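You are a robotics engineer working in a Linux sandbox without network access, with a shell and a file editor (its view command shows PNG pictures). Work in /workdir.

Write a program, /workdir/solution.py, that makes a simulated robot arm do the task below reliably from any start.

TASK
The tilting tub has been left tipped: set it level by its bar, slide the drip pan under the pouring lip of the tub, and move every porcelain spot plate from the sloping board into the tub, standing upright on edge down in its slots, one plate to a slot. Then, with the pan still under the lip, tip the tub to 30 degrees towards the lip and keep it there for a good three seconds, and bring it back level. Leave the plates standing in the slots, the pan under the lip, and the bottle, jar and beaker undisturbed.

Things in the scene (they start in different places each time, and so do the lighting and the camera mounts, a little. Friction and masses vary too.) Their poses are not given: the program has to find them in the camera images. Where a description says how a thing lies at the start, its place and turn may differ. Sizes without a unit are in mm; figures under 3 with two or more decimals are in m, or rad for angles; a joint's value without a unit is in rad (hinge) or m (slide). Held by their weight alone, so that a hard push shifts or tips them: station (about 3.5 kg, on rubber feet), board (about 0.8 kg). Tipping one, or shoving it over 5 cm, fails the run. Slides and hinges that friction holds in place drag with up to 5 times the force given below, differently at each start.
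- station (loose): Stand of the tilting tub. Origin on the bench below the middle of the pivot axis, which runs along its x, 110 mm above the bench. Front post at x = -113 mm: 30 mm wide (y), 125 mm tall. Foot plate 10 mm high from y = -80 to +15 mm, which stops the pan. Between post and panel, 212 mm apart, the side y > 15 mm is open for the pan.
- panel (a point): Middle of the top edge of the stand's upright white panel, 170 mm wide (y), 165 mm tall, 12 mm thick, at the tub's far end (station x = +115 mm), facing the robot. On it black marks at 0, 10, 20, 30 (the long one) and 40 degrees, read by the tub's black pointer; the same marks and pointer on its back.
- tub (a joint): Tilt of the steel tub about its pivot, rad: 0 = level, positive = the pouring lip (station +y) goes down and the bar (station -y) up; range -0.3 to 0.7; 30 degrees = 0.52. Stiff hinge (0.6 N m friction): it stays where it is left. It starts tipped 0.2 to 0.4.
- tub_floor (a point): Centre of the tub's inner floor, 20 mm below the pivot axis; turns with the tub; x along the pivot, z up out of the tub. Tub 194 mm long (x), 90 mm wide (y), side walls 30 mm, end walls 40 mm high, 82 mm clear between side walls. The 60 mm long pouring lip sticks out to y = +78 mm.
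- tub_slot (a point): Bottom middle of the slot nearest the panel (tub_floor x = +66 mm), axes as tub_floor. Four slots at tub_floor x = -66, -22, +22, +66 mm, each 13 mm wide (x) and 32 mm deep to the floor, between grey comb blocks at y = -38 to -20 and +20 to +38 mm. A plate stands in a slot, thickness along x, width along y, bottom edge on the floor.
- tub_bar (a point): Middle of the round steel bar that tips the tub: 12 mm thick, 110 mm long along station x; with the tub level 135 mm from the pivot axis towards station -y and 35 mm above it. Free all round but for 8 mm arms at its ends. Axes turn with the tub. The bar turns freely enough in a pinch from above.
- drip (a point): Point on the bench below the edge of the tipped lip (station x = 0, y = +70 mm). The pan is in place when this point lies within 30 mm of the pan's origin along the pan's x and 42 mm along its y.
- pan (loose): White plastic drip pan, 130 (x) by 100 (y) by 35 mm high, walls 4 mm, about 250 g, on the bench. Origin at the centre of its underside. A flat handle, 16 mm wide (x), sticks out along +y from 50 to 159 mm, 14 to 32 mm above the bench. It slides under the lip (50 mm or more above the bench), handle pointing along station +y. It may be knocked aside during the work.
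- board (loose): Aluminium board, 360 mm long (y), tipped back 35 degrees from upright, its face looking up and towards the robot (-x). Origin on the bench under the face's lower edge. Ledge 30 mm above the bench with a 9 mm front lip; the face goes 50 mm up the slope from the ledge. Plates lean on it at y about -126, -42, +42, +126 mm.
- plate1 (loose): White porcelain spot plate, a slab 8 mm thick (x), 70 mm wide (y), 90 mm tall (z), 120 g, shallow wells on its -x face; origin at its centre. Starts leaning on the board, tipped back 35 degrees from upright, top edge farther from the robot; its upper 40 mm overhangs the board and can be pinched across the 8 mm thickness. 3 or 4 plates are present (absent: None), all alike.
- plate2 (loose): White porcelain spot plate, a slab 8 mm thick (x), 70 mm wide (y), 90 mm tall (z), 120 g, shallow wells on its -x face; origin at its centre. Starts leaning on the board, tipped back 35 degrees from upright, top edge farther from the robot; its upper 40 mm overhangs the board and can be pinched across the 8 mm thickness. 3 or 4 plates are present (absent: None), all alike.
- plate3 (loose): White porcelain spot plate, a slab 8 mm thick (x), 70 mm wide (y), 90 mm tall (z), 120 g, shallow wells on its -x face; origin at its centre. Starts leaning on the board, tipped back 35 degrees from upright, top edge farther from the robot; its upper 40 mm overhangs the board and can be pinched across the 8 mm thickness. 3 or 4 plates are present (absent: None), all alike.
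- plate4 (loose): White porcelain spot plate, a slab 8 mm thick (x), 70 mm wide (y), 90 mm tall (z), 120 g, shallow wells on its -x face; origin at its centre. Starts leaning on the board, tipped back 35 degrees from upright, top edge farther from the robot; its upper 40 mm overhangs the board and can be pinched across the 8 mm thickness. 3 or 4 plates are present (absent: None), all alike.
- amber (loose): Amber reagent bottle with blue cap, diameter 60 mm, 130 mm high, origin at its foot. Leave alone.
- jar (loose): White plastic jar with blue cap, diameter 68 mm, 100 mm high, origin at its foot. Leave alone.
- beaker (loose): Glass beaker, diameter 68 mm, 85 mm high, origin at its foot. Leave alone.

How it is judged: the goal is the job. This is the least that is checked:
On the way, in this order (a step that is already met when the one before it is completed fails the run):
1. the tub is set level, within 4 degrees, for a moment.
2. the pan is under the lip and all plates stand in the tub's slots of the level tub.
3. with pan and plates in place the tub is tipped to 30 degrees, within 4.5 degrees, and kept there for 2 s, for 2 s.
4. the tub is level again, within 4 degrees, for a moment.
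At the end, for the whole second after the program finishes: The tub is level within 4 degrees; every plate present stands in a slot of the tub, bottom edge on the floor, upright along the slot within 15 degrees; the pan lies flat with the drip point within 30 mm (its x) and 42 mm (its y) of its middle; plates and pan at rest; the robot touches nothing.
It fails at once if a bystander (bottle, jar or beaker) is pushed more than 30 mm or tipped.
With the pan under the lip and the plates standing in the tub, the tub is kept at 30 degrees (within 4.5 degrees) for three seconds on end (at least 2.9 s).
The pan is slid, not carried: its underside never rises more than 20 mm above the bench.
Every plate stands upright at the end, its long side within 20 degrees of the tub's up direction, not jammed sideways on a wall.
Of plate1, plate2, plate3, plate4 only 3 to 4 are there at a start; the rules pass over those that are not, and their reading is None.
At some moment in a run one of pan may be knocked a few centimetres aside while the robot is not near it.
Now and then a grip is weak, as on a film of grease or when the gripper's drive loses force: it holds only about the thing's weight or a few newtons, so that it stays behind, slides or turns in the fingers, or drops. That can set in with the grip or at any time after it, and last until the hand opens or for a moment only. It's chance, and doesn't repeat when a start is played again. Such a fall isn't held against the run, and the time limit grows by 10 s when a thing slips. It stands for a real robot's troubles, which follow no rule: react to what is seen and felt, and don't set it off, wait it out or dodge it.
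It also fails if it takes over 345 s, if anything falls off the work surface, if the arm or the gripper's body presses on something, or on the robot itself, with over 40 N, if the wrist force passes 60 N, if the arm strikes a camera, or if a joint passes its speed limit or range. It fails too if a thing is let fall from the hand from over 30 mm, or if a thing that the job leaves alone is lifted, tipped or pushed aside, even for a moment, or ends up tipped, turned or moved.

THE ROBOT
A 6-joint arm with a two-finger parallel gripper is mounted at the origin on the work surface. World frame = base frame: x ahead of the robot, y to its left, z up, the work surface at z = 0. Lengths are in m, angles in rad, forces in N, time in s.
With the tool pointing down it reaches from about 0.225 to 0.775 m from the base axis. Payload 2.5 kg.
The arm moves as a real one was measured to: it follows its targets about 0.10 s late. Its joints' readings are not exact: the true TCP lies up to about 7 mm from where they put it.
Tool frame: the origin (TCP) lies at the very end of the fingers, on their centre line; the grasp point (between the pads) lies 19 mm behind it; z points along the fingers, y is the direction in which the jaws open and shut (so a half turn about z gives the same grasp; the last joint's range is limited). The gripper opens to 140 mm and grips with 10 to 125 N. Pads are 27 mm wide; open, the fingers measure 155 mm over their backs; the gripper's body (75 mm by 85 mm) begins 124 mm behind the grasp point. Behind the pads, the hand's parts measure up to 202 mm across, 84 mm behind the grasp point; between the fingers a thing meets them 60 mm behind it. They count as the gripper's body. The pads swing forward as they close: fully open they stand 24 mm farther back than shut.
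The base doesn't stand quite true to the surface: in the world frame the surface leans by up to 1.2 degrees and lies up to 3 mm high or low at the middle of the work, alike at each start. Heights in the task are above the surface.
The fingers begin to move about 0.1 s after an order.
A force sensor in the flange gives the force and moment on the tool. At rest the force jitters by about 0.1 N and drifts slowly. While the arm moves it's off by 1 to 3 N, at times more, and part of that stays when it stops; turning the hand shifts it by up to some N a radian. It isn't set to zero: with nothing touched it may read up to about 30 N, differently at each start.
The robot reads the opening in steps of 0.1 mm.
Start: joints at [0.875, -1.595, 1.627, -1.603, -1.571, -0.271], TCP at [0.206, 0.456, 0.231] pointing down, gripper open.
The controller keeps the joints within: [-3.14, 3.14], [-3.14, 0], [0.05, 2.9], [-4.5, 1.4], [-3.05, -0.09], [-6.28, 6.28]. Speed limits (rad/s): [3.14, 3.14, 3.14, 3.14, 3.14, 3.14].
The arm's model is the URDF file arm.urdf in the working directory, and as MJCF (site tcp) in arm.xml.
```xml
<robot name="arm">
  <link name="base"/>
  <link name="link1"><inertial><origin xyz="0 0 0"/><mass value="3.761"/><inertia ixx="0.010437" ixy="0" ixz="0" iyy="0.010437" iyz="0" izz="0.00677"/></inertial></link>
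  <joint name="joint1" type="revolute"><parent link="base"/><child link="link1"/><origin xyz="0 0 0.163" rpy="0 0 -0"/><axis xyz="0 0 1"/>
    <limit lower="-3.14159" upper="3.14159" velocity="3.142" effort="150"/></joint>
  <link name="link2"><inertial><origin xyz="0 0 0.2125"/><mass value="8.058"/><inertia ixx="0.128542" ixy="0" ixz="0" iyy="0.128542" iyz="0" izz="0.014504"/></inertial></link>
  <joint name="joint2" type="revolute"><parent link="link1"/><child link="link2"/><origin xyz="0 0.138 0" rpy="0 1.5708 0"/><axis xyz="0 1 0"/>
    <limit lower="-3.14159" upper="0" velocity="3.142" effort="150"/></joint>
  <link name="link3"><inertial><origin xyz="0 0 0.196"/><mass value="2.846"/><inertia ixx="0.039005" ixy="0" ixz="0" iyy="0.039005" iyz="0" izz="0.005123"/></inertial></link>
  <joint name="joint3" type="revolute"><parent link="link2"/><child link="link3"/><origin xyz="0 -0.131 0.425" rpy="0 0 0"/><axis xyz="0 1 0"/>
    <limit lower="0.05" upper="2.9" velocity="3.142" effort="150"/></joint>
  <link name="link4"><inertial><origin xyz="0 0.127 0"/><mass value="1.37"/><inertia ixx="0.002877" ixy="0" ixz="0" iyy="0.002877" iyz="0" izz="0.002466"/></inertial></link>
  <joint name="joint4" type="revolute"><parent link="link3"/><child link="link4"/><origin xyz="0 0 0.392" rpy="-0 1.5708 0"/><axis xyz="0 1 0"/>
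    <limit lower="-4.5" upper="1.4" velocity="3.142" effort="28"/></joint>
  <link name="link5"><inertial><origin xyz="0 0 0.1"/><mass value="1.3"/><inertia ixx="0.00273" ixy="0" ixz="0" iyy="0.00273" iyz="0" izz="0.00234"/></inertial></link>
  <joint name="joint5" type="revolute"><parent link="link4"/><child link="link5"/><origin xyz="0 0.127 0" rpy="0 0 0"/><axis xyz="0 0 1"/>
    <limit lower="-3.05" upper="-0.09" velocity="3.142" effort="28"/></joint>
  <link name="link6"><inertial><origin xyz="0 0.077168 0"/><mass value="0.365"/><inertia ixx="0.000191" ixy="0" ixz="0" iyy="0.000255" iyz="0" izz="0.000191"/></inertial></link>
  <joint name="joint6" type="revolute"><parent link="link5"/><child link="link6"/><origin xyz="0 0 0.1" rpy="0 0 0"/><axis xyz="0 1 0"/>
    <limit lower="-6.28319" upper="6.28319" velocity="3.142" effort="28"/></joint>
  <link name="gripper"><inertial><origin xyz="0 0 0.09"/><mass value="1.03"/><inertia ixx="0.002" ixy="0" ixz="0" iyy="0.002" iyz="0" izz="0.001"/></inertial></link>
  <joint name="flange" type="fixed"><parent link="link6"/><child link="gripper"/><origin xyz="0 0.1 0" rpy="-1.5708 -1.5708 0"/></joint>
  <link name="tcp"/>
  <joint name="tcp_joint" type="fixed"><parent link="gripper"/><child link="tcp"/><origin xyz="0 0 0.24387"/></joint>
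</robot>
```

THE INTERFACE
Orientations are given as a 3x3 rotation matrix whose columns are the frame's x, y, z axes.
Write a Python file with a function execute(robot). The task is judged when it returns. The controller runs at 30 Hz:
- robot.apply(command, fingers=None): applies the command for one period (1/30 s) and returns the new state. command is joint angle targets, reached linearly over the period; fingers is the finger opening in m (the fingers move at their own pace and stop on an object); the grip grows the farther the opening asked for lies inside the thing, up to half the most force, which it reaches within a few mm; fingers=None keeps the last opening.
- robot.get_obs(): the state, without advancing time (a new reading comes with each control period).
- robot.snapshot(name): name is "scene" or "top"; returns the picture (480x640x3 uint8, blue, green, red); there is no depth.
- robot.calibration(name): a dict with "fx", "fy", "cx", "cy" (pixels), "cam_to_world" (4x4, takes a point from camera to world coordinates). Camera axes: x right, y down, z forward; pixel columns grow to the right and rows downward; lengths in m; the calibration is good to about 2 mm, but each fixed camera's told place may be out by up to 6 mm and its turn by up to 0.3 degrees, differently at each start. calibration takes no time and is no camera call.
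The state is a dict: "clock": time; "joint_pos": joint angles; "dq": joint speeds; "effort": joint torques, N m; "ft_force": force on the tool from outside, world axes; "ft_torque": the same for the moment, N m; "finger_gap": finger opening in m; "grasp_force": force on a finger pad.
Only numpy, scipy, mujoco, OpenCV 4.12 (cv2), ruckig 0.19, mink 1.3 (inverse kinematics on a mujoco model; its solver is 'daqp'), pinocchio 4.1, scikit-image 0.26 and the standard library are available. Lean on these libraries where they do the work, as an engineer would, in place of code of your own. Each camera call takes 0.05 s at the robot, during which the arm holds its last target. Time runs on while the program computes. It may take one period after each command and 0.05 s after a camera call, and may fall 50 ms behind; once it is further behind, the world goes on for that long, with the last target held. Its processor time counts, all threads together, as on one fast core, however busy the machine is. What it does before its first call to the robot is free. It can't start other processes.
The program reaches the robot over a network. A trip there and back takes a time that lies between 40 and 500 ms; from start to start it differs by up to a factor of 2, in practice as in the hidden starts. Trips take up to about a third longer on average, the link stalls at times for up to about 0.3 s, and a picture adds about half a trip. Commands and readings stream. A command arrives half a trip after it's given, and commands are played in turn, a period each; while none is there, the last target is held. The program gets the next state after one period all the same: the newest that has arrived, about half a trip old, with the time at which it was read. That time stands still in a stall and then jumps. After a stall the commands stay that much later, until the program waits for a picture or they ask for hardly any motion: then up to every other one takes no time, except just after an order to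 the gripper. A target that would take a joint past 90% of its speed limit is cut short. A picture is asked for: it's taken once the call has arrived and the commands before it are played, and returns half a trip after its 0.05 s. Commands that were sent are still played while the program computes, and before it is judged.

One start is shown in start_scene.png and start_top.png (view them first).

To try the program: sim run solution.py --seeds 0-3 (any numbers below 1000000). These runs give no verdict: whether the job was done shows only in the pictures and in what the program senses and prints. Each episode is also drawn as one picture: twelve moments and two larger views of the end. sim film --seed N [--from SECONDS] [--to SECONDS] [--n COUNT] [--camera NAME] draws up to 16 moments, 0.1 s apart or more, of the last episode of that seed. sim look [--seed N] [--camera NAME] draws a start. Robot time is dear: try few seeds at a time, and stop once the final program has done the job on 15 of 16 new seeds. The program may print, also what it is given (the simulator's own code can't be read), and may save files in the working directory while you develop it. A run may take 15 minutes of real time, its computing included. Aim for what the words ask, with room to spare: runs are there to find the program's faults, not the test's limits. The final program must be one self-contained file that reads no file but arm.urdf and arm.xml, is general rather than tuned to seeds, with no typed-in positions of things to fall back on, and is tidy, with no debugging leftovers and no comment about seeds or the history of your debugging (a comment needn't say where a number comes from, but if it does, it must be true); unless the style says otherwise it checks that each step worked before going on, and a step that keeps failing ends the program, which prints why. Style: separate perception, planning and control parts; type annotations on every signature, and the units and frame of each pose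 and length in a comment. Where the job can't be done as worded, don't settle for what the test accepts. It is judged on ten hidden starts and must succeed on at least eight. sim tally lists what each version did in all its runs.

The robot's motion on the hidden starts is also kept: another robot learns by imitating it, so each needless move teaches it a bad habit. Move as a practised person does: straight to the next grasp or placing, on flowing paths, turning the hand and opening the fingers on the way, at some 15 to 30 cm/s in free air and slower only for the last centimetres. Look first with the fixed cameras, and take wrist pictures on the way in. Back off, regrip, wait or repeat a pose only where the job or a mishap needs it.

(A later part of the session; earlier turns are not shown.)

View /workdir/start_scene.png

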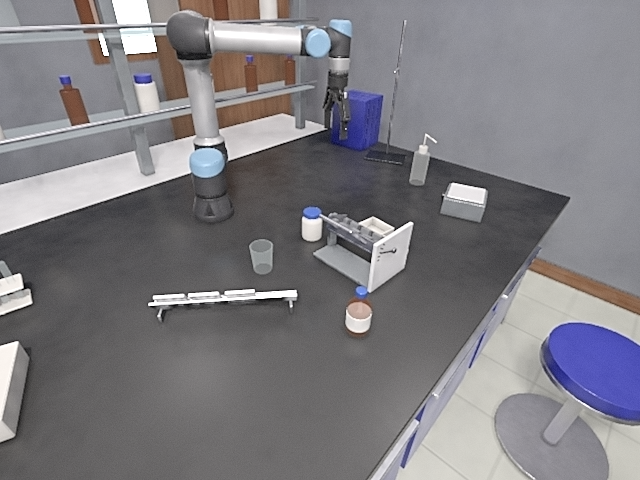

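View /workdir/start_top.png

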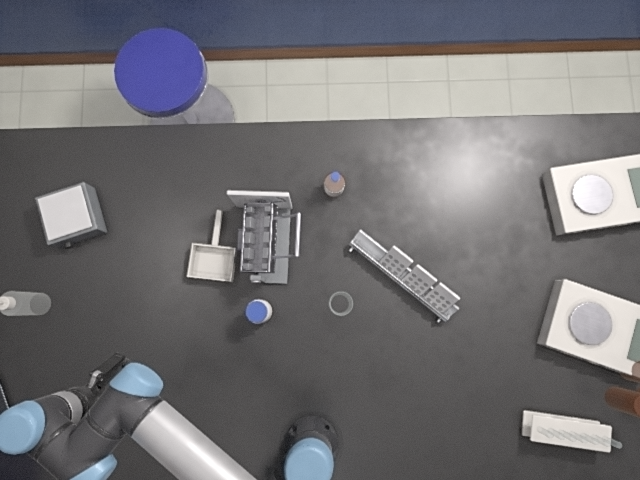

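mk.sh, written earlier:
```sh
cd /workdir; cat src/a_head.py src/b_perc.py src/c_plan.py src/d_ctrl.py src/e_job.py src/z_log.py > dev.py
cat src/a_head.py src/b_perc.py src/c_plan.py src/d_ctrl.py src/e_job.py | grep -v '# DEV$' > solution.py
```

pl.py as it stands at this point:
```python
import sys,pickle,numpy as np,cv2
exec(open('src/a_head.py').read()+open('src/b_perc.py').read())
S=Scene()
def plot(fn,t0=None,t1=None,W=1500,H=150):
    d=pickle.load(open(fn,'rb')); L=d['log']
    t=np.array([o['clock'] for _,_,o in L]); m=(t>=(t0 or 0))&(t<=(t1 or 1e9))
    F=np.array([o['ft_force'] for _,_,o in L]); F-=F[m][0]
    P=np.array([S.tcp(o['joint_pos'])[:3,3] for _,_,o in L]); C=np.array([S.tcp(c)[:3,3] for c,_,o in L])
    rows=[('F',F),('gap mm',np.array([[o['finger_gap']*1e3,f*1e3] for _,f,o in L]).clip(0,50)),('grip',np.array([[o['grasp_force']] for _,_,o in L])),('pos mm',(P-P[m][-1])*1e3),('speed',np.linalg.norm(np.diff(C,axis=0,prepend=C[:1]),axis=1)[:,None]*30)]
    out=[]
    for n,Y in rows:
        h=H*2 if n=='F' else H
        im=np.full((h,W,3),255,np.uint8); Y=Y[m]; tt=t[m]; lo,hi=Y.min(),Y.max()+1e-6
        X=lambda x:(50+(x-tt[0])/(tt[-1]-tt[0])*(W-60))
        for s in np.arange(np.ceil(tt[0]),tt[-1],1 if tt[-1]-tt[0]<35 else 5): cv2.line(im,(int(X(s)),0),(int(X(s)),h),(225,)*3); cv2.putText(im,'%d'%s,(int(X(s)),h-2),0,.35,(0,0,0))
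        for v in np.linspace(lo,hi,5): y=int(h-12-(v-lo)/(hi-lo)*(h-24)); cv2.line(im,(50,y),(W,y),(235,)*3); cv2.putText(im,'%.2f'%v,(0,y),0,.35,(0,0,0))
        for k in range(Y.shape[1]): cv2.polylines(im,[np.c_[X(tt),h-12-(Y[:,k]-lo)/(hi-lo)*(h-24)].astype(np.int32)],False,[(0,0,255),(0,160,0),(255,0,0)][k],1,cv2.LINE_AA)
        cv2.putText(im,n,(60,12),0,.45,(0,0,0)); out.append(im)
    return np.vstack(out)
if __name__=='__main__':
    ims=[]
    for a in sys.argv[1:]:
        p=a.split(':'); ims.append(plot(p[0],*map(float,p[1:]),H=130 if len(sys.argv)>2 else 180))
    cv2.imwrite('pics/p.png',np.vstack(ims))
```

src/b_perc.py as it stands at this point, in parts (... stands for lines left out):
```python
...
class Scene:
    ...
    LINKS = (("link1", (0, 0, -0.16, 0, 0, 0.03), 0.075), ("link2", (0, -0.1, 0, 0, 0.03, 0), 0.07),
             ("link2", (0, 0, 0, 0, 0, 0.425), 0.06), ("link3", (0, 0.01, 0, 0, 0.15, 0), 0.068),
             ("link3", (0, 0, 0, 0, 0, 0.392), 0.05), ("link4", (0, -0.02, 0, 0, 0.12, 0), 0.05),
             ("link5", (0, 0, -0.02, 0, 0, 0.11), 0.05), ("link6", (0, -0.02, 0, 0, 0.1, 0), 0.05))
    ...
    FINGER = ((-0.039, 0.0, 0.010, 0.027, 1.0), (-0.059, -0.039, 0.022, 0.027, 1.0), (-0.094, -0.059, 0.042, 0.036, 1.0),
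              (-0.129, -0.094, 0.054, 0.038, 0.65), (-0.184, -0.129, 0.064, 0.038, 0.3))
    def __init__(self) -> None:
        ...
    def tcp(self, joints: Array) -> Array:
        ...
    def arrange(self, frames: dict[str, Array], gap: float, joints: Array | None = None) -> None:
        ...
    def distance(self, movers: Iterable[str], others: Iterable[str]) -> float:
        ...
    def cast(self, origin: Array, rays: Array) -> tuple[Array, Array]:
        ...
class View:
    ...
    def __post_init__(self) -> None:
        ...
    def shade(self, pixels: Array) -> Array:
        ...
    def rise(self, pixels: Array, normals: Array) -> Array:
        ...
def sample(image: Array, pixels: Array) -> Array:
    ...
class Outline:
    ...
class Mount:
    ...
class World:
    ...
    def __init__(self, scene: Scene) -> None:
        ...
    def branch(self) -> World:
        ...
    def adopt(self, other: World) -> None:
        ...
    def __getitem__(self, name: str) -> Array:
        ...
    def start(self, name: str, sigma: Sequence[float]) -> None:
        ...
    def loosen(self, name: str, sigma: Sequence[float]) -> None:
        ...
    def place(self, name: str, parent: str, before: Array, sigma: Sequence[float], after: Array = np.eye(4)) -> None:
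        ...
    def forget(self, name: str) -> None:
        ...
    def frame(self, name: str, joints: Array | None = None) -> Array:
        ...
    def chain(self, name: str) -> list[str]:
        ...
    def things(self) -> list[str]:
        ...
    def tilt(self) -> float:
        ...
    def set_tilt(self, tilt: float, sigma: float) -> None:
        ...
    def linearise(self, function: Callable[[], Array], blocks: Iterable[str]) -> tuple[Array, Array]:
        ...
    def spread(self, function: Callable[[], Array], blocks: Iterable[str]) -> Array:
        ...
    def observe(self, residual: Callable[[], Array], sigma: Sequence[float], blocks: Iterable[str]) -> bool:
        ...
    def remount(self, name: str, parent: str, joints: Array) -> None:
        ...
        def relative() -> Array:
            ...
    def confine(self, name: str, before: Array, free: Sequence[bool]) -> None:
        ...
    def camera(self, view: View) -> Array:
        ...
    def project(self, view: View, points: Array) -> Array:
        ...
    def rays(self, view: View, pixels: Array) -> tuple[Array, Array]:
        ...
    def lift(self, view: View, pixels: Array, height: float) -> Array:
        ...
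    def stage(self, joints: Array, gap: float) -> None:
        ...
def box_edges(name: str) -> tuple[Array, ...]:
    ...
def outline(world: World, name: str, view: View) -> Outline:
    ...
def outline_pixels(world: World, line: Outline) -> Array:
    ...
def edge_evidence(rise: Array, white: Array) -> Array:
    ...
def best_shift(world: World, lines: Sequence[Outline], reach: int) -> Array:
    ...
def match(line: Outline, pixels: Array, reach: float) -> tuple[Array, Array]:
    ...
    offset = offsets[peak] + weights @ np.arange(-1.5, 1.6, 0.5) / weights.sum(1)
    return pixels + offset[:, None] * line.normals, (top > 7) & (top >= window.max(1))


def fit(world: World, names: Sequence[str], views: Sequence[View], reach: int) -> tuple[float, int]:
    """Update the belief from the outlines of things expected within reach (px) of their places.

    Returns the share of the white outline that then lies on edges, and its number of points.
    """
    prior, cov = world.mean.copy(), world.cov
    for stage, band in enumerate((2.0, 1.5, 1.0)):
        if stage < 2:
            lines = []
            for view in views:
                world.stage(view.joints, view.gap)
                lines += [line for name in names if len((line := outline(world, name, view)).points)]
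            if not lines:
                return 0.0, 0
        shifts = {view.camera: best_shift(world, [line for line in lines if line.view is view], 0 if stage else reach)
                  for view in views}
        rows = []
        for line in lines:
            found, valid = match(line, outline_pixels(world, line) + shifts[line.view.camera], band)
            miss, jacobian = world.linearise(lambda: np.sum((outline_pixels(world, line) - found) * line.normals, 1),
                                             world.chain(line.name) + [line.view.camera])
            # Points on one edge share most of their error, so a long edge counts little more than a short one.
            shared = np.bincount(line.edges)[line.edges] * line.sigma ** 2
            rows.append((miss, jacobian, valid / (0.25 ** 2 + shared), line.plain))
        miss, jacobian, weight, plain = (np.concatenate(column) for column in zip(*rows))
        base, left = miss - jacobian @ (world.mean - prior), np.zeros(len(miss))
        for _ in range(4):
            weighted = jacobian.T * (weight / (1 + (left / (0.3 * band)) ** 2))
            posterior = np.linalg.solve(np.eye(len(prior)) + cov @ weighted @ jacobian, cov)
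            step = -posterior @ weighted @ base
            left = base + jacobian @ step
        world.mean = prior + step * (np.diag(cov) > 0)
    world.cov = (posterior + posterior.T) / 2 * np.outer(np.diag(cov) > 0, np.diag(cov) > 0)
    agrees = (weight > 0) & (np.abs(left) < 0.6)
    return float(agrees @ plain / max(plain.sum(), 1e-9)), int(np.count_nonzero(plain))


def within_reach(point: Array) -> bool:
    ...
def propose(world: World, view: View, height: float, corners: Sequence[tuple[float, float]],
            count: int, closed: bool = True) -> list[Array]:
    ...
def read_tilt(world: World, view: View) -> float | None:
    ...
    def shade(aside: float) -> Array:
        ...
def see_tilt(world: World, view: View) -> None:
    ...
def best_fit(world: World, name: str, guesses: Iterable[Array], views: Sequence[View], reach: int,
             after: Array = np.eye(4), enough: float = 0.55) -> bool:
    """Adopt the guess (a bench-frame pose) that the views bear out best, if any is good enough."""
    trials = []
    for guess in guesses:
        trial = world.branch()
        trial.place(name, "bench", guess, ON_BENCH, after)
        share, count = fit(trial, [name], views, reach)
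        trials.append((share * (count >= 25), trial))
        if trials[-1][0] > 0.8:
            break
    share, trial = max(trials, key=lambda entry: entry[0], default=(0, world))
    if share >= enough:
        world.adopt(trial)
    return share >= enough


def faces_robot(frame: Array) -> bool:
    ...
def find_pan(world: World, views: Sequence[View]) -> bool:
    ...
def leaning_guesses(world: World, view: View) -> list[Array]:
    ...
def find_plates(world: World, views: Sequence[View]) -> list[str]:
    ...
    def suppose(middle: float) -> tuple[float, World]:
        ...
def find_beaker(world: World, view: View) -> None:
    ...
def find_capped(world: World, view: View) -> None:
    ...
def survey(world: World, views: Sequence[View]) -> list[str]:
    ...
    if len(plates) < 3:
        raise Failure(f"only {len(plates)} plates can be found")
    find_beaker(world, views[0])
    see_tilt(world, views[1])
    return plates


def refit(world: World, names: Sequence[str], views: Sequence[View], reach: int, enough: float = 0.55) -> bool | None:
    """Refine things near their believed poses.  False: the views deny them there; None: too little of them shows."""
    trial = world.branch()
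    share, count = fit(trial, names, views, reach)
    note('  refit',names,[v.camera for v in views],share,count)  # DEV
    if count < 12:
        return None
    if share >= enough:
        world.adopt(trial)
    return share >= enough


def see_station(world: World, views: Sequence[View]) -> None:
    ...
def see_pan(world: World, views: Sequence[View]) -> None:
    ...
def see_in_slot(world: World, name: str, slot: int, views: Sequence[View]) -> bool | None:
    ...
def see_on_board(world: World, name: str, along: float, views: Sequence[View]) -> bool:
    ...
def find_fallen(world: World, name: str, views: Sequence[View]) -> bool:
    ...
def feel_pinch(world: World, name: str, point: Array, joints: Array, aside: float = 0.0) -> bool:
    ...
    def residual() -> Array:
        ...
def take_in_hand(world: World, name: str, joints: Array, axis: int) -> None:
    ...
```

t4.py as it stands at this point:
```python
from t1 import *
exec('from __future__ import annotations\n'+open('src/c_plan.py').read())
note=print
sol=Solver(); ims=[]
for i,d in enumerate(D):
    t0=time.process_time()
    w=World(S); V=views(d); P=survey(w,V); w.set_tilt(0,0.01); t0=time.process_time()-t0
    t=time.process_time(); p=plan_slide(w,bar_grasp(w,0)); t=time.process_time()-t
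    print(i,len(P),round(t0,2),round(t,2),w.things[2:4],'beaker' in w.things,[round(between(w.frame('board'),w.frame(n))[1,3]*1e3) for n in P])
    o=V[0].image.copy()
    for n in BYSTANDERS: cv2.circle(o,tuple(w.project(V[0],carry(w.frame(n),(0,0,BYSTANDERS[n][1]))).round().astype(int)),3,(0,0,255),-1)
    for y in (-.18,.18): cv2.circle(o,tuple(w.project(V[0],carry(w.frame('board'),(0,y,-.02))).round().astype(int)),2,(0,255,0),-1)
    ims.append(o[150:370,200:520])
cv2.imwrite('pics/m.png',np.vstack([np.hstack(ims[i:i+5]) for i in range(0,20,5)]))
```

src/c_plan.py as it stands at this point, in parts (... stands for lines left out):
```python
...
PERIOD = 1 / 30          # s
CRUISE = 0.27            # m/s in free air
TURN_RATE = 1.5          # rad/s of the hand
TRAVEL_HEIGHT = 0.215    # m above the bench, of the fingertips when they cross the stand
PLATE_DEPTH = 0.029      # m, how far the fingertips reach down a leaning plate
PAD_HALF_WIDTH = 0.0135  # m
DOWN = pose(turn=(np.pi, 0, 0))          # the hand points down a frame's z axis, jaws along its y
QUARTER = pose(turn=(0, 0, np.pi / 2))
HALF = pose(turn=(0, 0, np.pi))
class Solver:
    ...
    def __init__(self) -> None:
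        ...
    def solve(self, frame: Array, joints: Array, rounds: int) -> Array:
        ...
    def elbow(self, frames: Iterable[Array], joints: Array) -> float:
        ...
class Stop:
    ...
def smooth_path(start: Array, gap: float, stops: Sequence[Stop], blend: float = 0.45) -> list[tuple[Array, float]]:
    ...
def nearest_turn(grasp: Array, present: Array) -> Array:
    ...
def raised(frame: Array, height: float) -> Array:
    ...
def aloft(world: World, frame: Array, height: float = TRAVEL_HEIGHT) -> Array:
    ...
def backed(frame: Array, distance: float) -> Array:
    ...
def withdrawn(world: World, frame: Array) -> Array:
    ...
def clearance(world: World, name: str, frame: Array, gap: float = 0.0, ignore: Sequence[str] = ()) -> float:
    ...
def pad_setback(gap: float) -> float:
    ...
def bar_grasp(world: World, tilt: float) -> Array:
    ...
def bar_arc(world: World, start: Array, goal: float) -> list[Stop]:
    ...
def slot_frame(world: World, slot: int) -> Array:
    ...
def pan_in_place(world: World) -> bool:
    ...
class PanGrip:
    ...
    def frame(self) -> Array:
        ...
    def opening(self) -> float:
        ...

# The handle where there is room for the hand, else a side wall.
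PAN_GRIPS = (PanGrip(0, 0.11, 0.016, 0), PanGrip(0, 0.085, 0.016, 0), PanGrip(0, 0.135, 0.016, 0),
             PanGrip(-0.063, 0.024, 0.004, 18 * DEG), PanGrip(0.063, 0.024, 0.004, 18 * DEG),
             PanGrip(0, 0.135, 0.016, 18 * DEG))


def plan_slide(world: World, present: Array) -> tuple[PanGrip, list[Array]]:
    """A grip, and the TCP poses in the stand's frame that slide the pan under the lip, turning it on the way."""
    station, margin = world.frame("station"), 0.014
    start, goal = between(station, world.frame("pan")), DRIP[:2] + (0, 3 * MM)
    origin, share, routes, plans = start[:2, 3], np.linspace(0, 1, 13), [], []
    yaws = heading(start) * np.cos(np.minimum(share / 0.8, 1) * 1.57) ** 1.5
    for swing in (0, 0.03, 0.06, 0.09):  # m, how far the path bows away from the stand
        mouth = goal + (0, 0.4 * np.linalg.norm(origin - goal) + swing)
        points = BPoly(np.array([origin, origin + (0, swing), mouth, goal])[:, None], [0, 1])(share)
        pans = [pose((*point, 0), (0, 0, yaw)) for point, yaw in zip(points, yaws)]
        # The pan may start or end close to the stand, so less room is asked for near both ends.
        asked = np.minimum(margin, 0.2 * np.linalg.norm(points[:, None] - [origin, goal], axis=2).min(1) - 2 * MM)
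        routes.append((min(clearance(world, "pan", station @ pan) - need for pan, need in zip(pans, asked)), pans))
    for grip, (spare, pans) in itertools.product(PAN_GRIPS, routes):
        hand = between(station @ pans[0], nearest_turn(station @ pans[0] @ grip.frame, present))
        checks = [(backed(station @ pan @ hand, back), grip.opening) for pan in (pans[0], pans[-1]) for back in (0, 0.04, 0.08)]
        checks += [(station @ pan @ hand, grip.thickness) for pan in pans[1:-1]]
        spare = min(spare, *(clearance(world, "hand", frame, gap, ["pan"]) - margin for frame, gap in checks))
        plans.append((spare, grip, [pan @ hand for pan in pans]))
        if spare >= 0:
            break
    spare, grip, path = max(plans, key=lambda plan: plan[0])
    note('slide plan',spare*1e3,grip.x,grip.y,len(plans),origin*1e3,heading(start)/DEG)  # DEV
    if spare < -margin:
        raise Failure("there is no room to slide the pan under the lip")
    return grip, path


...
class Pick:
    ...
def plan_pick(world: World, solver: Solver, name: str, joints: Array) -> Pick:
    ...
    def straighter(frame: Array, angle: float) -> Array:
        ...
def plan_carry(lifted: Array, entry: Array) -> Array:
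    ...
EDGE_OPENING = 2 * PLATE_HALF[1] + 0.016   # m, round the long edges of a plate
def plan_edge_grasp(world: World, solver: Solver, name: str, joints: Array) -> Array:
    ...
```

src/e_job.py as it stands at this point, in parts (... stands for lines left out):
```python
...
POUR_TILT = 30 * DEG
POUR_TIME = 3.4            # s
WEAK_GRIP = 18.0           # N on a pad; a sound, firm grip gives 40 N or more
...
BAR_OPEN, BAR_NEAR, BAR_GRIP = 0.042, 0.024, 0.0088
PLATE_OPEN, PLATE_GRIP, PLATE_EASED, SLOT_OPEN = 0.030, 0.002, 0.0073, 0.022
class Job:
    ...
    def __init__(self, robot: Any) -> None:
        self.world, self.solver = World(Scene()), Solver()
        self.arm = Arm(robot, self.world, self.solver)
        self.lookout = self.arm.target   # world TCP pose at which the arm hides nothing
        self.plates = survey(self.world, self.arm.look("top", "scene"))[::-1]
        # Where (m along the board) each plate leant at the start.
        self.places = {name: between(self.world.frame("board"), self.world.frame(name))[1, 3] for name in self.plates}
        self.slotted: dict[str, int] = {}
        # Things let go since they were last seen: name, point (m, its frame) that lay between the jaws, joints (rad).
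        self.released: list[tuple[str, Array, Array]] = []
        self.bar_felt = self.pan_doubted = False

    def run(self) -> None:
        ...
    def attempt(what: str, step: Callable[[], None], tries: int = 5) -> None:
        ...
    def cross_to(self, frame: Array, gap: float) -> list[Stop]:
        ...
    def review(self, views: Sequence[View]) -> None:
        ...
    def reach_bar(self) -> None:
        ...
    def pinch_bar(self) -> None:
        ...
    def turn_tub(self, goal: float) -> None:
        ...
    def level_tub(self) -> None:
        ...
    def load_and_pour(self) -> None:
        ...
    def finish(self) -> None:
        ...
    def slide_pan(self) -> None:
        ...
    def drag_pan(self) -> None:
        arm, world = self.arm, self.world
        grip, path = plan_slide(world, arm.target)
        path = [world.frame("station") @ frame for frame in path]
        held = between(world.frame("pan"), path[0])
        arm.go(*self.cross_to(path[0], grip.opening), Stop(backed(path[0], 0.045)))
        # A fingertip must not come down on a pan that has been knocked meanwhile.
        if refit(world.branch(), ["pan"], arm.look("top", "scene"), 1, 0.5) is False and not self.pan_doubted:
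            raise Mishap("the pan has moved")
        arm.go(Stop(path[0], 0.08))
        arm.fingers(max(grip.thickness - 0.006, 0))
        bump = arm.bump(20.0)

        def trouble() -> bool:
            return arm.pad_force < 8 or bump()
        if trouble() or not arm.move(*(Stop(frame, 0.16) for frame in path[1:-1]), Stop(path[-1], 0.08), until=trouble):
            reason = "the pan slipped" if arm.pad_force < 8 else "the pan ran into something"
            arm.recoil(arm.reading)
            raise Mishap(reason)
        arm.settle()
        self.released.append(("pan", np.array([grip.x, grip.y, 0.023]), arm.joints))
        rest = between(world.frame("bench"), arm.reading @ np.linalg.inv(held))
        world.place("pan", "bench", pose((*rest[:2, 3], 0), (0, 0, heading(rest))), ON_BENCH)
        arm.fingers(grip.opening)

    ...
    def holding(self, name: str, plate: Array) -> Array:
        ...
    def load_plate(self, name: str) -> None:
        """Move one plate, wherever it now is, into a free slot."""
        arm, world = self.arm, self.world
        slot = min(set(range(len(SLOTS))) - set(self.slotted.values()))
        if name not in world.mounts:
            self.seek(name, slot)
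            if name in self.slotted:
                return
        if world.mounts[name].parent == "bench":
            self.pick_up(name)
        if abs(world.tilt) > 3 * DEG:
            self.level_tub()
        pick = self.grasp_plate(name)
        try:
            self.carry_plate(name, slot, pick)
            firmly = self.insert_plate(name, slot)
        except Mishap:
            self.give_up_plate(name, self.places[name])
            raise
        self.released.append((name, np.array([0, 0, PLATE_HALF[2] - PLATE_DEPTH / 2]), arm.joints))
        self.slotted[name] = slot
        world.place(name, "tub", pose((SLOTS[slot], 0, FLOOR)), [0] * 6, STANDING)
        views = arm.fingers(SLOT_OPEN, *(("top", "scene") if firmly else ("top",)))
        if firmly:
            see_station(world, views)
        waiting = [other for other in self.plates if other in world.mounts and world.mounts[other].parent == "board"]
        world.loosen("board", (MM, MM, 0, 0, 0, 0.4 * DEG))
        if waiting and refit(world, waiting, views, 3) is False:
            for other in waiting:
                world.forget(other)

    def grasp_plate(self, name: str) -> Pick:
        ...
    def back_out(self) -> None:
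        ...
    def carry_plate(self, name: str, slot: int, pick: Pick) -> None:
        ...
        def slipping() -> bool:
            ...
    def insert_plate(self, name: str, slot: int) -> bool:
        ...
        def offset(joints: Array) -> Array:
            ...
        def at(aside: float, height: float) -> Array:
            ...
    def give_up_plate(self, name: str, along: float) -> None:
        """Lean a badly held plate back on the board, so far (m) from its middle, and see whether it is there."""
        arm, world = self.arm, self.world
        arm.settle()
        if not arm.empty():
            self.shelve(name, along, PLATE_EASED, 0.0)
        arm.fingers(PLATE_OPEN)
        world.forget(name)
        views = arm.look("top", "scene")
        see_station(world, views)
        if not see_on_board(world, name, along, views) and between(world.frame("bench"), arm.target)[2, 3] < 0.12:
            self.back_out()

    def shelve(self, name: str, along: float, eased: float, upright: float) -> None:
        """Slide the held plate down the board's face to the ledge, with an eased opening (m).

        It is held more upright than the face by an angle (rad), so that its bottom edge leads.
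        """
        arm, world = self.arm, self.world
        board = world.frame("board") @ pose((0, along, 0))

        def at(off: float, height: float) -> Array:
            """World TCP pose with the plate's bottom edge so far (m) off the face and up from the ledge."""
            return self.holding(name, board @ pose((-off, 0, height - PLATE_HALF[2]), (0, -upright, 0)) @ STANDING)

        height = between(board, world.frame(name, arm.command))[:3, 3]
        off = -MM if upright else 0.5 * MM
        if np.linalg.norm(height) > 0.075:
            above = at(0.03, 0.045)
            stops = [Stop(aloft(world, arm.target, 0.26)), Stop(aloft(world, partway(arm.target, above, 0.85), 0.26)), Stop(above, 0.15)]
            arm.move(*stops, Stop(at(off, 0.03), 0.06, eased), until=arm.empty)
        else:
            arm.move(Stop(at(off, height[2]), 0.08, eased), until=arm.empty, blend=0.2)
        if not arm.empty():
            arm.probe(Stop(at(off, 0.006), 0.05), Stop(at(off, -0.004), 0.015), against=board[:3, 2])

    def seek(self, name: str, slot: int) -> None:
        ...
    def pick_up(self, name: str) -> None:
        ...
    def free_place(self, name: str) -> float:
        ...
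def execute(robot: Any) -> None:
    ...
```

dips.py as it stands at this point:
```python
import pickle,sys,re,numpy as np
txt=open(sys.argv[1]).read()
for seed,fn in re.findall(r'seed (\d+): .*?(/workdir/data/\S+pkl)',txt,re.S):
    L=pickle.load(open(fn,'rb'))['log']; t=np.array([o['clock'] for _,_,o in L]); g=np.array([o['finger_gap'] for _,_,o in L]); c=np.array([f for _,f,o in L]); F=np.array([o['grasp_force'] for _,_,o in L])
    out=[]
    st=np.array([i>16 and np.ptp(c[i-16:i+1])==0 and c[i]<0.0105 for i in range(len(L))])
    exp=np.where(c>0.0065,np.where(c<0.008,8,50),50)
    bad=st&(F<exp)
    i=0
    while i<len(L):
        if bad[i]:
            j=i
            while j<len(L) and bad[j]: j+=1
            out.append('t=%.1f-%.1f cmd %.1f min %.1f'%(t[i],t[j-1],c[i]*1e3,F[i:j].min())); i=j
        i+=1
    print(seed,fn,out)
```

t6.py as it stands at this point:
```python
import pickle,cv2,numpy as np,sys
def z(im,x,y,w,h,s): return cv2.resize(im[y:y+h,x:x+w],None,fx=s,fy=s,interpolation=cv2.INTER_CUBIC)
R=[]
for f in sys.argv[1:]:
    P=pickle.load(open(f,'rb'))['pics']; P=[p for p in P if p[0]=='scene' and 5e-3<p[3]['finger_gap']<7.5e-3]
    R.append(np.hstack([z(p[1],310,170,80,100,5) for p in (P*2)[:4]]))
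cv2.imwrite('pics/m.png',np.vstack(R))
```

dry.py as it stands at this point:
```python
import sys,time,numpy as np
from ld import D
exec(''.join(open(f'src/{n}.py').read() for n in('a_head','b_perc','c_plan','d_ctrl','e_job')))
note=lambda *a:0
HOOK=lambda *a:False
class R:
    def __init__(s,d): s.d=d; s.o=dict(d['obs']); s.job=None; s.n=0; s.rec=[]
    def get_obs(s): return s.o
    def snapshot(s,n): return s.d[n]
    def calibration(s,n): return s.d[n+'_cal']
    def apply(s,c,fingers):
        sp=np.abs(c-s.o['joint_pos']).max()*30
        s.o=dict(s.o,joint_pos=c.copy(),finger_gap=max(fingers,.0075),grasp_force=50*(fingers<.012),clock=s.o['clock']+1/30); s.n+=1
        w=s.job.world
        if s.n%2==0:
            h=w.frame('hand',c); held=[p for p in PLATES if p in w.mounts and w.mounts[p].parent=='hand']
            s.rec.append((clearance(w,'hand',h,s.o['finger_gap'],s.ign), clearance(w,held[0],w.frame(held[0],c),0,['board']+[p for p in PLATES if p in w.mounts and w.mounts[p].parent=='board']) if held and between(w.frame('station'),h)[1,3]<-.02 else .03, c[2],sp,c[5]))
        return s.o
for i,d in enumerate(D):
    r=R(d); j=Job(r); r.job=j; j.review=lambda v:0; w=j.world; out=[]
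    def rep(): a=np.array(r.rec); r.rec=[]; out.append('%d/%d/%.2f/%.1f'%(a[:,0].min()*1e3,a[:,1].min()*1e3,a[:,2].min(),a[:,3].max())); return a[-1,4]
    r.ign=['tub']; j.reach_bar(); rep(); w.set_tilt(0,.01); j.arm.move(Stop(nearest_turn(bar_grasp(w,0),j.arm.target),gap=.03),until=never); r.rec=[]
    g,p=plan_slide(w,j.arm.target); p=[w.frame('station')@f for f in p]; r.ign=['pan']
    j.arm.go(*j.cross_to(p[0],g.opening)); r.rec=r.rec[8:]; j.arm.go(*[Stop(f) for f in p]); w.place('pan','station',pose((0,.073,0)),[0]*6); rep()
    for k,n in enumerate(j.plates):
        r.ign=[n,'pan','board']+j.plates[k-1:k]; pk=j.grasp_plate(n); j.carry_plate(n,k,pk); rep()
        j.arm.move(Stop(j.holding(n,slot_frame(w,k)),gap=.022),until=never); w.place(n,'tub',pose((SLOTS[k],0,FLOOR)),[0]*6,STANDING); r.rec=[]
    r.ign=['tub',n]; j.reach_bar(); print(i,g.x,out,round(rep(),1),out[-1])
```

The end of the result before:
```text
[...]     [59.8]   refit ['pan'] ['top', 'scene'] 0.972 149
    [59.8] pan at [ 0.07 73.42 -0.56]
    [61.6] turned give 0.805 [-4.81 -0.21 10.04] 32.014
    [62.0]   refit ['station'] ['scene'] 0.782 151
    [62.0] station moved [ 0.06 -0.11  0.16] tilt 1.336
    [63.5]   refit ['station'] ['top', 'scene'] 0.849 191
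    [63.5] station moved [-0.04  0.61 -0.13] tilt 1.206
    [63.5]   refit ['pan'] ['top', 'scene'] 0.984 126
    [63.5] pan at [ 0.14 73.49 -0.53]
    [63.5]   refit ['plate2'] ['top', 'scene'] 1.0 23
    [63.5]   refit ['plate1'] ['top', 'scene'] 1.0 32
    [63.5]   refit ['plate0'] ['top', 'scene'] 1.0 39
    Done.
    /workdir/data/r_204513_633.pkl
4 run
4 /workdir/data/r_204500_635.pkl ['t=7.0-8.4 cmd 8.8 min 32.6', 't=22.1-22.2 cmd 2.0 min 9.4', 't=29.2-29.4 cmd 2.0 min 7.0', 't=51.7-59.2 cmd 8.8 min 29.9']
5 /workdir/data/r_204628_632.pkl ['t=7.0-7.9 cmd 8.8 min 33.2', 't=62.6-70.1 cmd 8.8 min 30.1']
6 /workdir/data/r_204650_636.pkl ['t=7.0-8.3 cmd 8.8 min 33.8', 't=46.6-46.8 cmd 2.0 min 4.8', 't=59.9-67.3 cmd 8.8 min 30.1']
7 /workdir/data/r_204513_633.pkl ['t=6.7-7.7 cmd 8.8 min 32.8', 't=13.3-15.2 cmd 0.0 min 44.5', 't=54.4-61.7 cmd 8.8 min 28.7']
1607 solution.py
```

```bash
cd /workdir; python - <<'E'
s=open('src/b_perc.py').read()
s=s.replace("int(np.count_nonzero(plain))","int(plain.sum())").replace("Returns the share of the white outline that then lies on edges, and its number of points.","Returns the share of the white outline that then lies on edges, and how many sure points it has.")
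s=s.replace("share * (count >= 25)","share * (count >= 22)")
s=s.replace("reach: int, enough: float = 0.55) -> bool | None:","reach: int, enough: float = 0.55,\n          fewest: int = 12) -> bool | None:").replace("if count < 12:","if count < fewest:")
open('src/b_perc.py','w').write(s)
s=open('src/c_plan.py').read()
s=s.replace("def plan_slide(world: World, present: Array)","def plan_slide(world: World, present: Array, grips: Sequence[PanGrip] = PAN_GRIPS)").replace("itertools.product(PAN_GRIPS, routes)","itertools.product(grips, routes)")
s=s.replace("the TCP poses in the stand's frame that","the world TCP poses that").replace("[pan @ hand for pan in pans]))","[station @ pan @ hand for pan in pans]))")
open('src/c_plan.py','w').write(s)
s=open('src/e_job.py').read()
a=s.index('        path = [world.frame("station") @ frame'); b=s.index('        arm.fingers(max(grip.thickness')
s=s[:a]+'''        held = between(world.frame("pan"), path[0])
        arm.go(*self.cross_to(path[0], grip.opening), Stop(backed(path[0], 0.045)))
        # A fingertip must not come down on a pan that has been knocked meanwhile.
        world.loosen("pan", (2 * MM, 2 * MM, 0, 0, 0, DEG))
        if refit(world, ["pan"], arm.look("top", "scene"), 2, 0.6, 22) is False and not self.pan_doubted:
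            raise Mishap("the pan has moved")
        if np.linalg.norm((world.frame("pan") @ held - path[0])[:3, 3]) > 2.5 * MM:
            grip, path = plan_slide(world, arm.target, [grip])
        arm.go(Stop(backed(path[0], 0.035)), Stop(path[0], 0.08))
'''+s[b:]
a=s.index('        arm.settle()\n        if not arm.empty():\n            self.shelve'); b=s.index('    def shelve(')
s=s[:a]+'''        if np.linalg.norm(between(world.frame("board"), world.frame(name, arm.command))[:3, 3] - (0, along, 0)) > 4 * MM:
            arm.settle()
            if not arm.empty():
                self.shelve(name, along, PLATE_EASED, 0.0)
        world.forget(name)
        if not see_on_board(world, name, along, arm.fingers(PLATE_OPEN, "top")):
            if not see_on_board(world, name, along, arm.look("top", "scene")) and arm.target[2, 3] < 0.12:
                self.back_out()

'''+s[b:]
s=s.replace("        pick = self.grasp_plate(name)\n","        self.places[name] = between(world.frame(\"board\"), world.frame(name))[1, 3]\n        pick = self.grasp_plate(name)\n")
s=s.replace("# Where (m along the board) each plate leant at the start.","# Where (m along the board) each plate last leant.")
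s=s.replace('''            self.give_up_plate(name, self.places[name])
''','''            near_tub = between(world.frame("station"), arm.target)[1, 3] > BAR[1] - 0.05
            self.give_up_plate(name, self.places[name])
            if near_tub:
                see_station(world, arm.look("scene"))
''')
open('src/e_job.py','w').write(s)
E
cat > src/x2.py <<'E'


def HOOK(job,name):
    job.n+=1
    if job.n>=job.at: job.arm.gap=0.0085; job.arm.send(gap=0.0085) if False else None
    return False
def _exec(robot):
    j=Job(robot); arm=j.arm; w=j.world; rng=np.random.default_rng(int(abs(w.frame('pan')[0,3])*1e6))
    j.level_tub(); arm.go(Stop(aloft(w,arm.target)))
    send=arm.send
    for k,name in enumerate(j.plates):
        j.n=0; j.at=int(rng.uniform(22,85))
        pick=j.grasp_plate(name)
        arm.send=lambda f=None,g=None,gap=None: send(f,0.0088 if j.n>=j.at else (g if gap is None else gap))
        try: j.carry_plate(name,k,pick)
        except Mishap: pass
        arm.send=send; note('dropped',k,j.at); w.forget(name); arm.wait(.3,0.03)
    arm.go(*j.cross_to(nearest_turn(j.lookout,arm.target),.03)); arm.look('top','scene')
E
sh mk.sh; cat dev.py src/x2.py > dev2.py; sim run dev2.py --seeds 10-15 > logs/drop1.txt; grep -e seed -e 'carry st' -e dropped -e pkl -e Error logs/drop1.txt | cut -c1-140
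cat > last.py <<'E'
import pickle,cv2,numpy as np,sys,re
def z(im,x,y,w,h,s): return cv2.resize(im[y:y+h,x:x+w],None,fx=s,fy=s,interpolation=cv2.INTER_CUBIC)
R=[]
for f in re.findall(r'/workdir/data/\S+pkl',open(sys.argv[1]).read()):
    P=pickle.load(open(f,'rb'))['pics']; t=[p for p in P if p[0]=='top'][-1]; s=[p for p in P if p[0]=='scene'][-1]
    R.append(np.vstack([z(t[1],210,160,300,200,2),z(s[1],130,190,300,170,2)]))
R+=[R[0]*0]*(-len(R)%3)
cv2.imwrite('pics/m.png',np.vstack([np.hstack(R[i:i+3]) for i in range(0,len(R),3)]))
E
python last.py logs/drop1.txt
```

View /workdir/pics/m.png

```text
seed 10: ran (34.68 s, 1.14 s of it while the program computed)
    [15.2] carry stopped [ -65.25 -101.98  245.68] 0.076 0.266
    [15.2] dropped 0 59
    [19.8] carry stopped [ -40.81 -382.69  160.91] 0.025 0.079
    [19.8] dropped 1 23
    [24.0] carry stopped [ -33.41 -313.82  233.41] 0.0 0.212
    [24.0] dropped 2 45
    [29.5] carry stopped [ -14.57 -309.14  238.26] 0.0 0.291
    [29.5] dropped 3 56
    /workdir/data/r_205573_305.pkl
seed 11: ran (30.24 s, 1.27 s of it while the program computed)
    [14.0] carry stopped [  19.68 -192.25  247.77] 0.068 0.193
    [14.0] dropped 0 46
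    [19.5] carry stopped [ -14.23 -170.65  252.1 ] 0.0 0.287
    [19.5] dropped 1 56
    [24.7] carry stopped [   1.7  -376.01  228.3 ] 0.033 0.176
    [24.7] dropped 2 40
    /workdir/data/r_205471_303.pkl
seed 12: ran (34.91 s, 1.82 s of it while the program computed)
    [16.0] dropped 0 83
    [20.9] carry stopped [  51.56 -418.67  176.36] 0.09 0.096
    [20.9] dropped 1 24
    [24.7] carry stopped [  26.36 -474.38  190.94] 0.066 0.116
    [24.7] dropped 2 29
    [30.0] carry stopped [  52.52 -218.29  247.92] 0.0 0.419
    [30.0] dropped 3 65
    /workdir/data/r_205589_301.pkl
seed 13: ran (37.2 s, 1.05 s of it while the program computed)
    [15.2] carry stopped [-65.96 -16.18 221.42] 0.0 0.237
    [15.2] dropped 0 60
    [19.9] carry stopped [ -57.25 -289.99  209.48] 0.08 0.128
    [19.9] dropped 1 30
    [25.4] carry stopped [ 21.61 -95.69 244.46] 0.0 0.34
    [25.4] dropped 2 65
    [32.4] carry stopped [ 66.06 -29.2  226.99] 0.0 0.488
    [32.4] dropped 3 83
    /workdir/data/r_205678_302.pkl
seed 14: ran (35.88 s, 3.76 s of it while the program computed)
    [17.5] dropped 0 83
    [24.1] carry stopped [-21.86 -33.92 229.84] 0.0 0.408
    [24.1] dropped 1 74
    [30.2] carry stopped [-111.88 -458.62  176.45] 0.077 0.097
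    [30.2] dropped 2 27
    /workdir/data/r_206078_720.pkl
seed 15: ran (31.01 s, 0.9 s of it while the program computed)
    [14.1] carry stopped [ -64.62 -103.59  250.11] 0.0 0.344
    [14.1] dropped 0 66
    [20.3] carry stopped [ -20.98 -117.67  252.53] 0.0 0.381
    [20.3] dropped 1 69
    [25.6] carry stopped [  -5.51 -459.71  216.42] 0.042 0.15
    [25.6] dropped 2 34
    /workdir/data/r_206037_956.pkl
seed 10 drawn, picture: /workdir/pics/film_46_10.png
seed 11 drawn, picture: /workdir/pics/film_46_11.png
seed 12 drawn, picture: /workdir/pics/film_46_12.png
seed 13 drawn, picture: /workdir/pics/film_46_13.png
seed 14 drawn, picture: /workdir/pics/film_46_14.png
seed 15 drawn, picture: /workdir/pics/film_46_15.png
```

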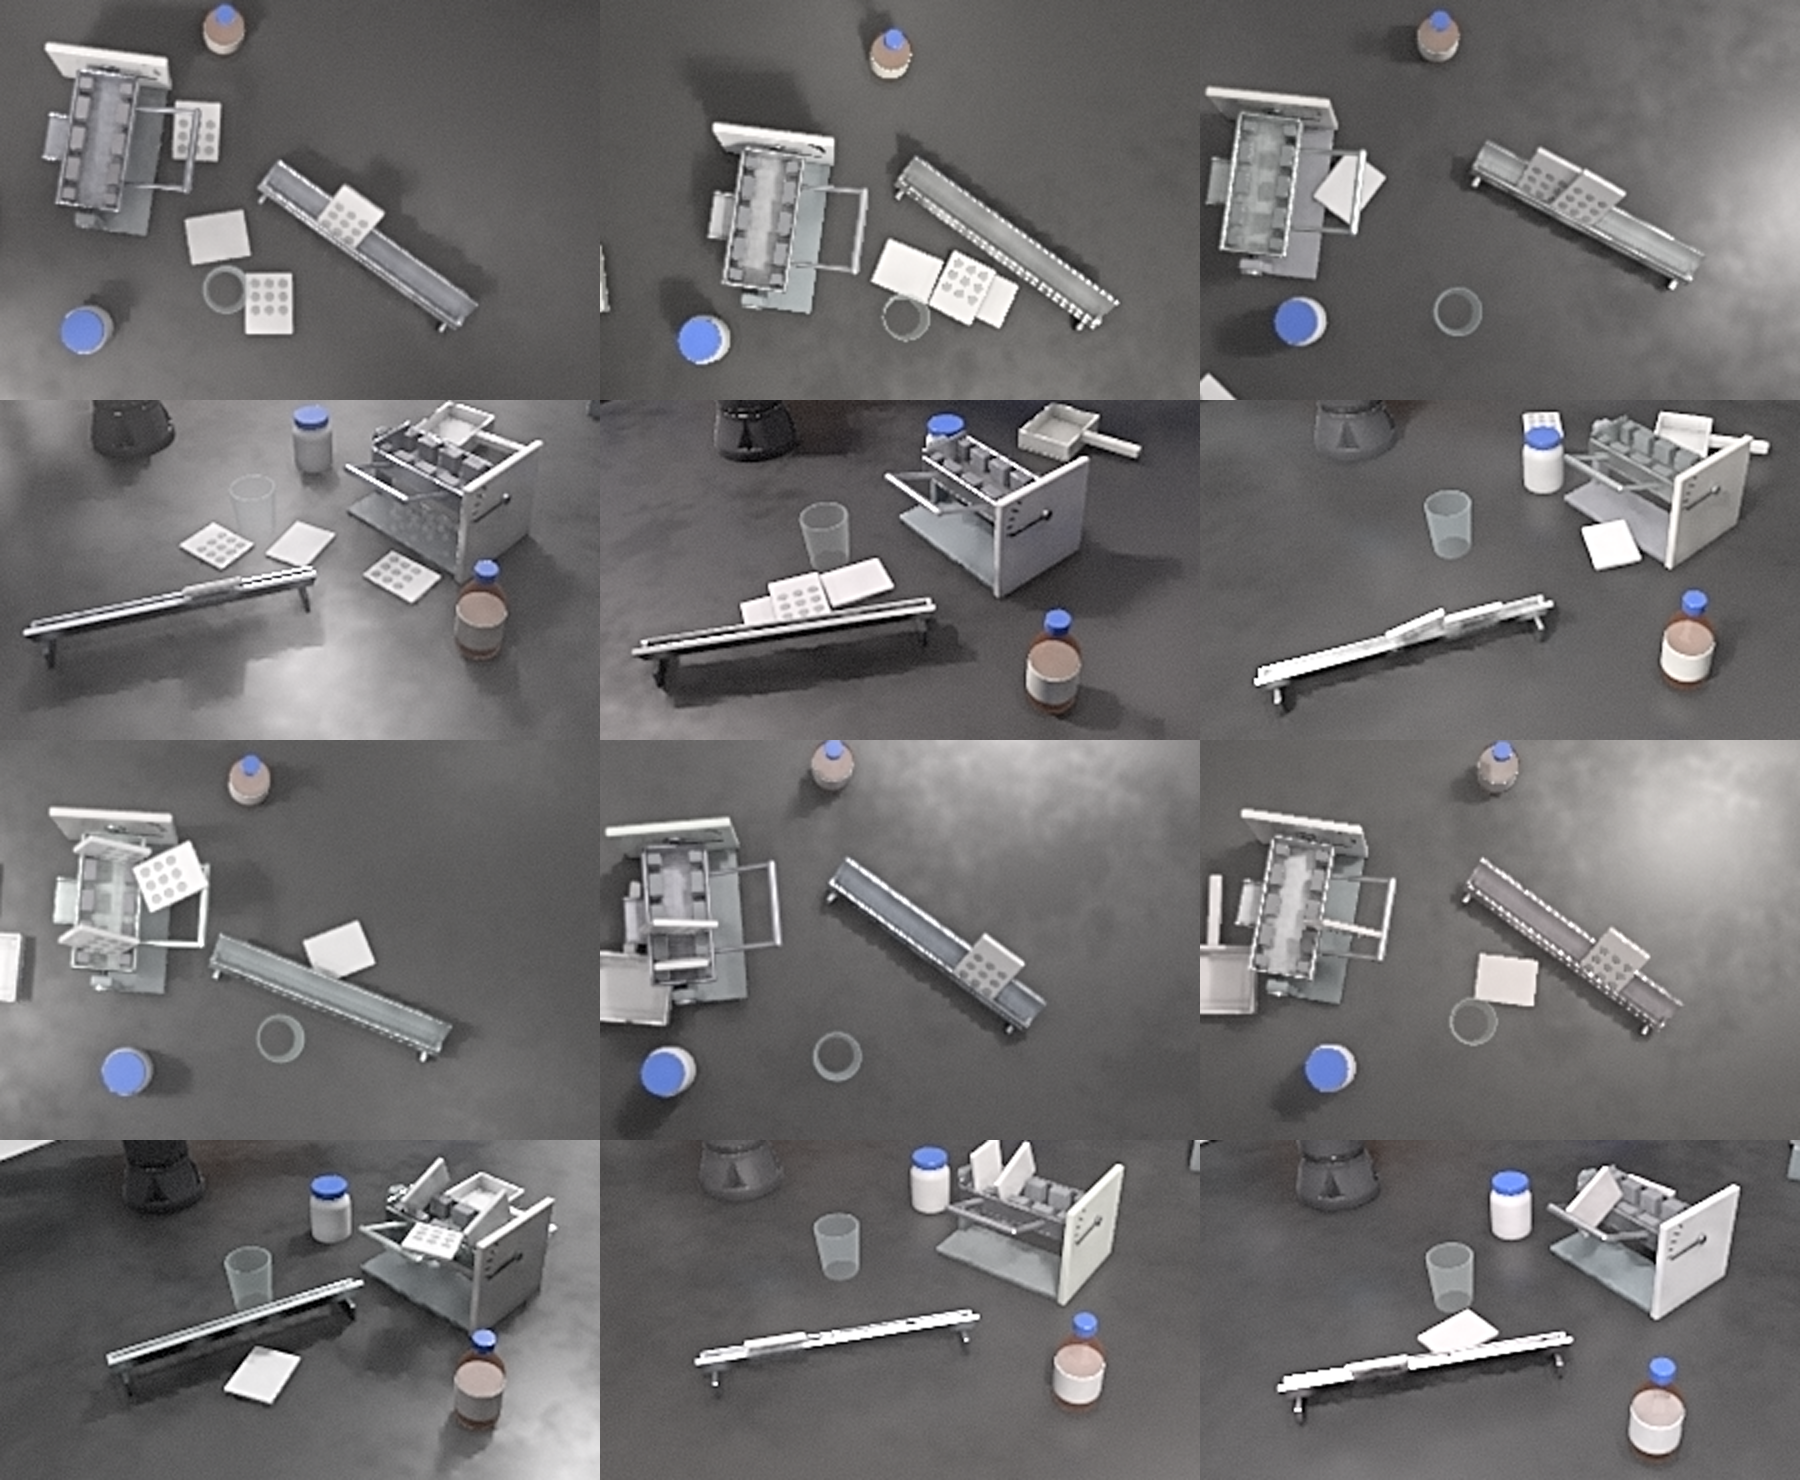

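```bash
cd /workdir; cat > t8.py <<'E'
import sys,time,re,pickle,numpy as np
exec(''.join(open(f'src/{n}.py').read() for n in('a_head','b_perc','c_plan','d_ctrl','e_job')))
note=lambda *a:print('     ',*a) if a[0].startswith(('edge','drag')) else 0
np.set_printoptions(precision=2,suppress=True)
def V(p): c=p[2]; return View(p[0],p[1],np.array([c['fx'],c['fy']]),np.array([c['cx'],c['cy']]),c['cam_to_world'],p[3]['joint_pos'],p[3]['finger_gap'])
S=Scene(); sol=Solver()
for f in re.findall(r'/workdir/data/\S+pkl',open(sys.argv[1]).read()):
    P=pickle.load(open(f,'rb'))['pics']; w=World(S); names=survey(w,[V(P[0]),V(P[1])]); vs=[V(P[-2]),V(P[-1])]
    for n in names: w.forget(n)
    see_station(w,vs); see_pan(w,vs); print(f,len(names),[see_in_slot(w.branch(),'plate0',k,vs) for k in range(4)])
    found=[]
    for n in names:
        t=time.process_time()
        if not find_fallen(w,n,vs): print('  none',round(time.process_time()-t,1)); break
        print('  ',n,w.mounts[n].parent,between(w.frame('station'),w.frame(n))[:3,3]*1e3,round(time.process_time()-t,1)); found.append(n)
    for n in found:
        if w.mounts[n].parent=='bench':
            b=w.branch(); t=time.process_time()
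            for o in found:
                if o!=n: b.forget(o)
            try: print('  ',n,type(plan_edge_grasp(b,sol,n,vs[0].joints)).__name__); 
            except Failure as e: print('  ',n,e)
E
export OMP_NUM_THREADS=1 OPENBLAS_NUM_THREADS=1; python t8.py logs/drop1.txt
```

```text
/workdir/data/r_205573_305.pkl 4 [False, False, False, False]
   plate0 board [ -56.31 -375.61   66.97] 0.1
   plate1 bench [-108.14 -187.08    4.  ] 0.3
   plate2 bench [-108.15 -187.05    4.  ] 0.3
   plate3 bench [-197.5  -277.31    4.  ] 0.4
   plate1 a fallen plate lies where the hand has no room to take it
   plate2 a fallen plate lies where the hand has no room to take it
      edge grasp 5.822463140480898 4 [ 0.26  0.   -0.97]
   plate3 ndarray
/workdir/data/r_205471_303.pkl 3 [False, False, False, True]
   plate0 bench [ -38.38 -217.09    4.  ] 0.3
   plate1 bench [ -38.39 -217.16    4.  ] 0.3
   plate2 bench [ -38.46 -217.33    4.  ] 0.3
   plate0 a fallen plate lies where the hand has no room to take it
   plate1 a fallen plate lies where the hand has no room to take it
   plate2 a fallen plate lies where the hand has no room to take it
/workdir/data/r_205589_301.pkl 4 [False, False, False, True]
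   plate0 bench [-330.49   62.04    4.  ] 0.3
   plate1 bench [-327.54   48.      4.  ] 0.7
   plate2 bench [-329.92   62.79    4.  ] 0.4
   plate3 bench [-327.49   47.9     4.  ] 0.6
      edge grasp 30.0 1 [-0.26 -0.   -0.97]
   plate0 ndarray
      edge grasp 30.0 1 [-0.26 -0.   -0.97]
   plate1 ndarray
      edge grasp 30.0 1 [-0.26 -0.   -0.97]
   plate2 ndarray
      edge grasp 30.0 1 [-0.26 -0.   -0.97]
   plate3 ndarray
/workdir/data/r_205678_302.pkl 4 [False, False, False, False]
   plate0 bench [ -42.31 -343.78    4.  ] 0.3
  none 0.7
      edge grasp 21.816768148268864 3 [-0.71 -0.   -0.71]
   plate0 ndarray
/workdir/data/r_206078_720.pkl 3 [True, True, False, False]
   plate0 board [-109.91 -436.07   67.  ] 0.1
  none 0.5
/workdir/data/r_206037_956.pkl 3 [False, False, False, False]
   plate0 board [   0.21 -472.19   66.46] 0.1
   plate1 bench [ -46.7  -324.35    4.  ] 0.3
   plate2 bench [ -46.77 -324.58    4.  ] 0.3
   plate1 a fallen plate lies where the hand has no room to take it
   plate2 a fallen plate lies where the hand has no room to take it
```

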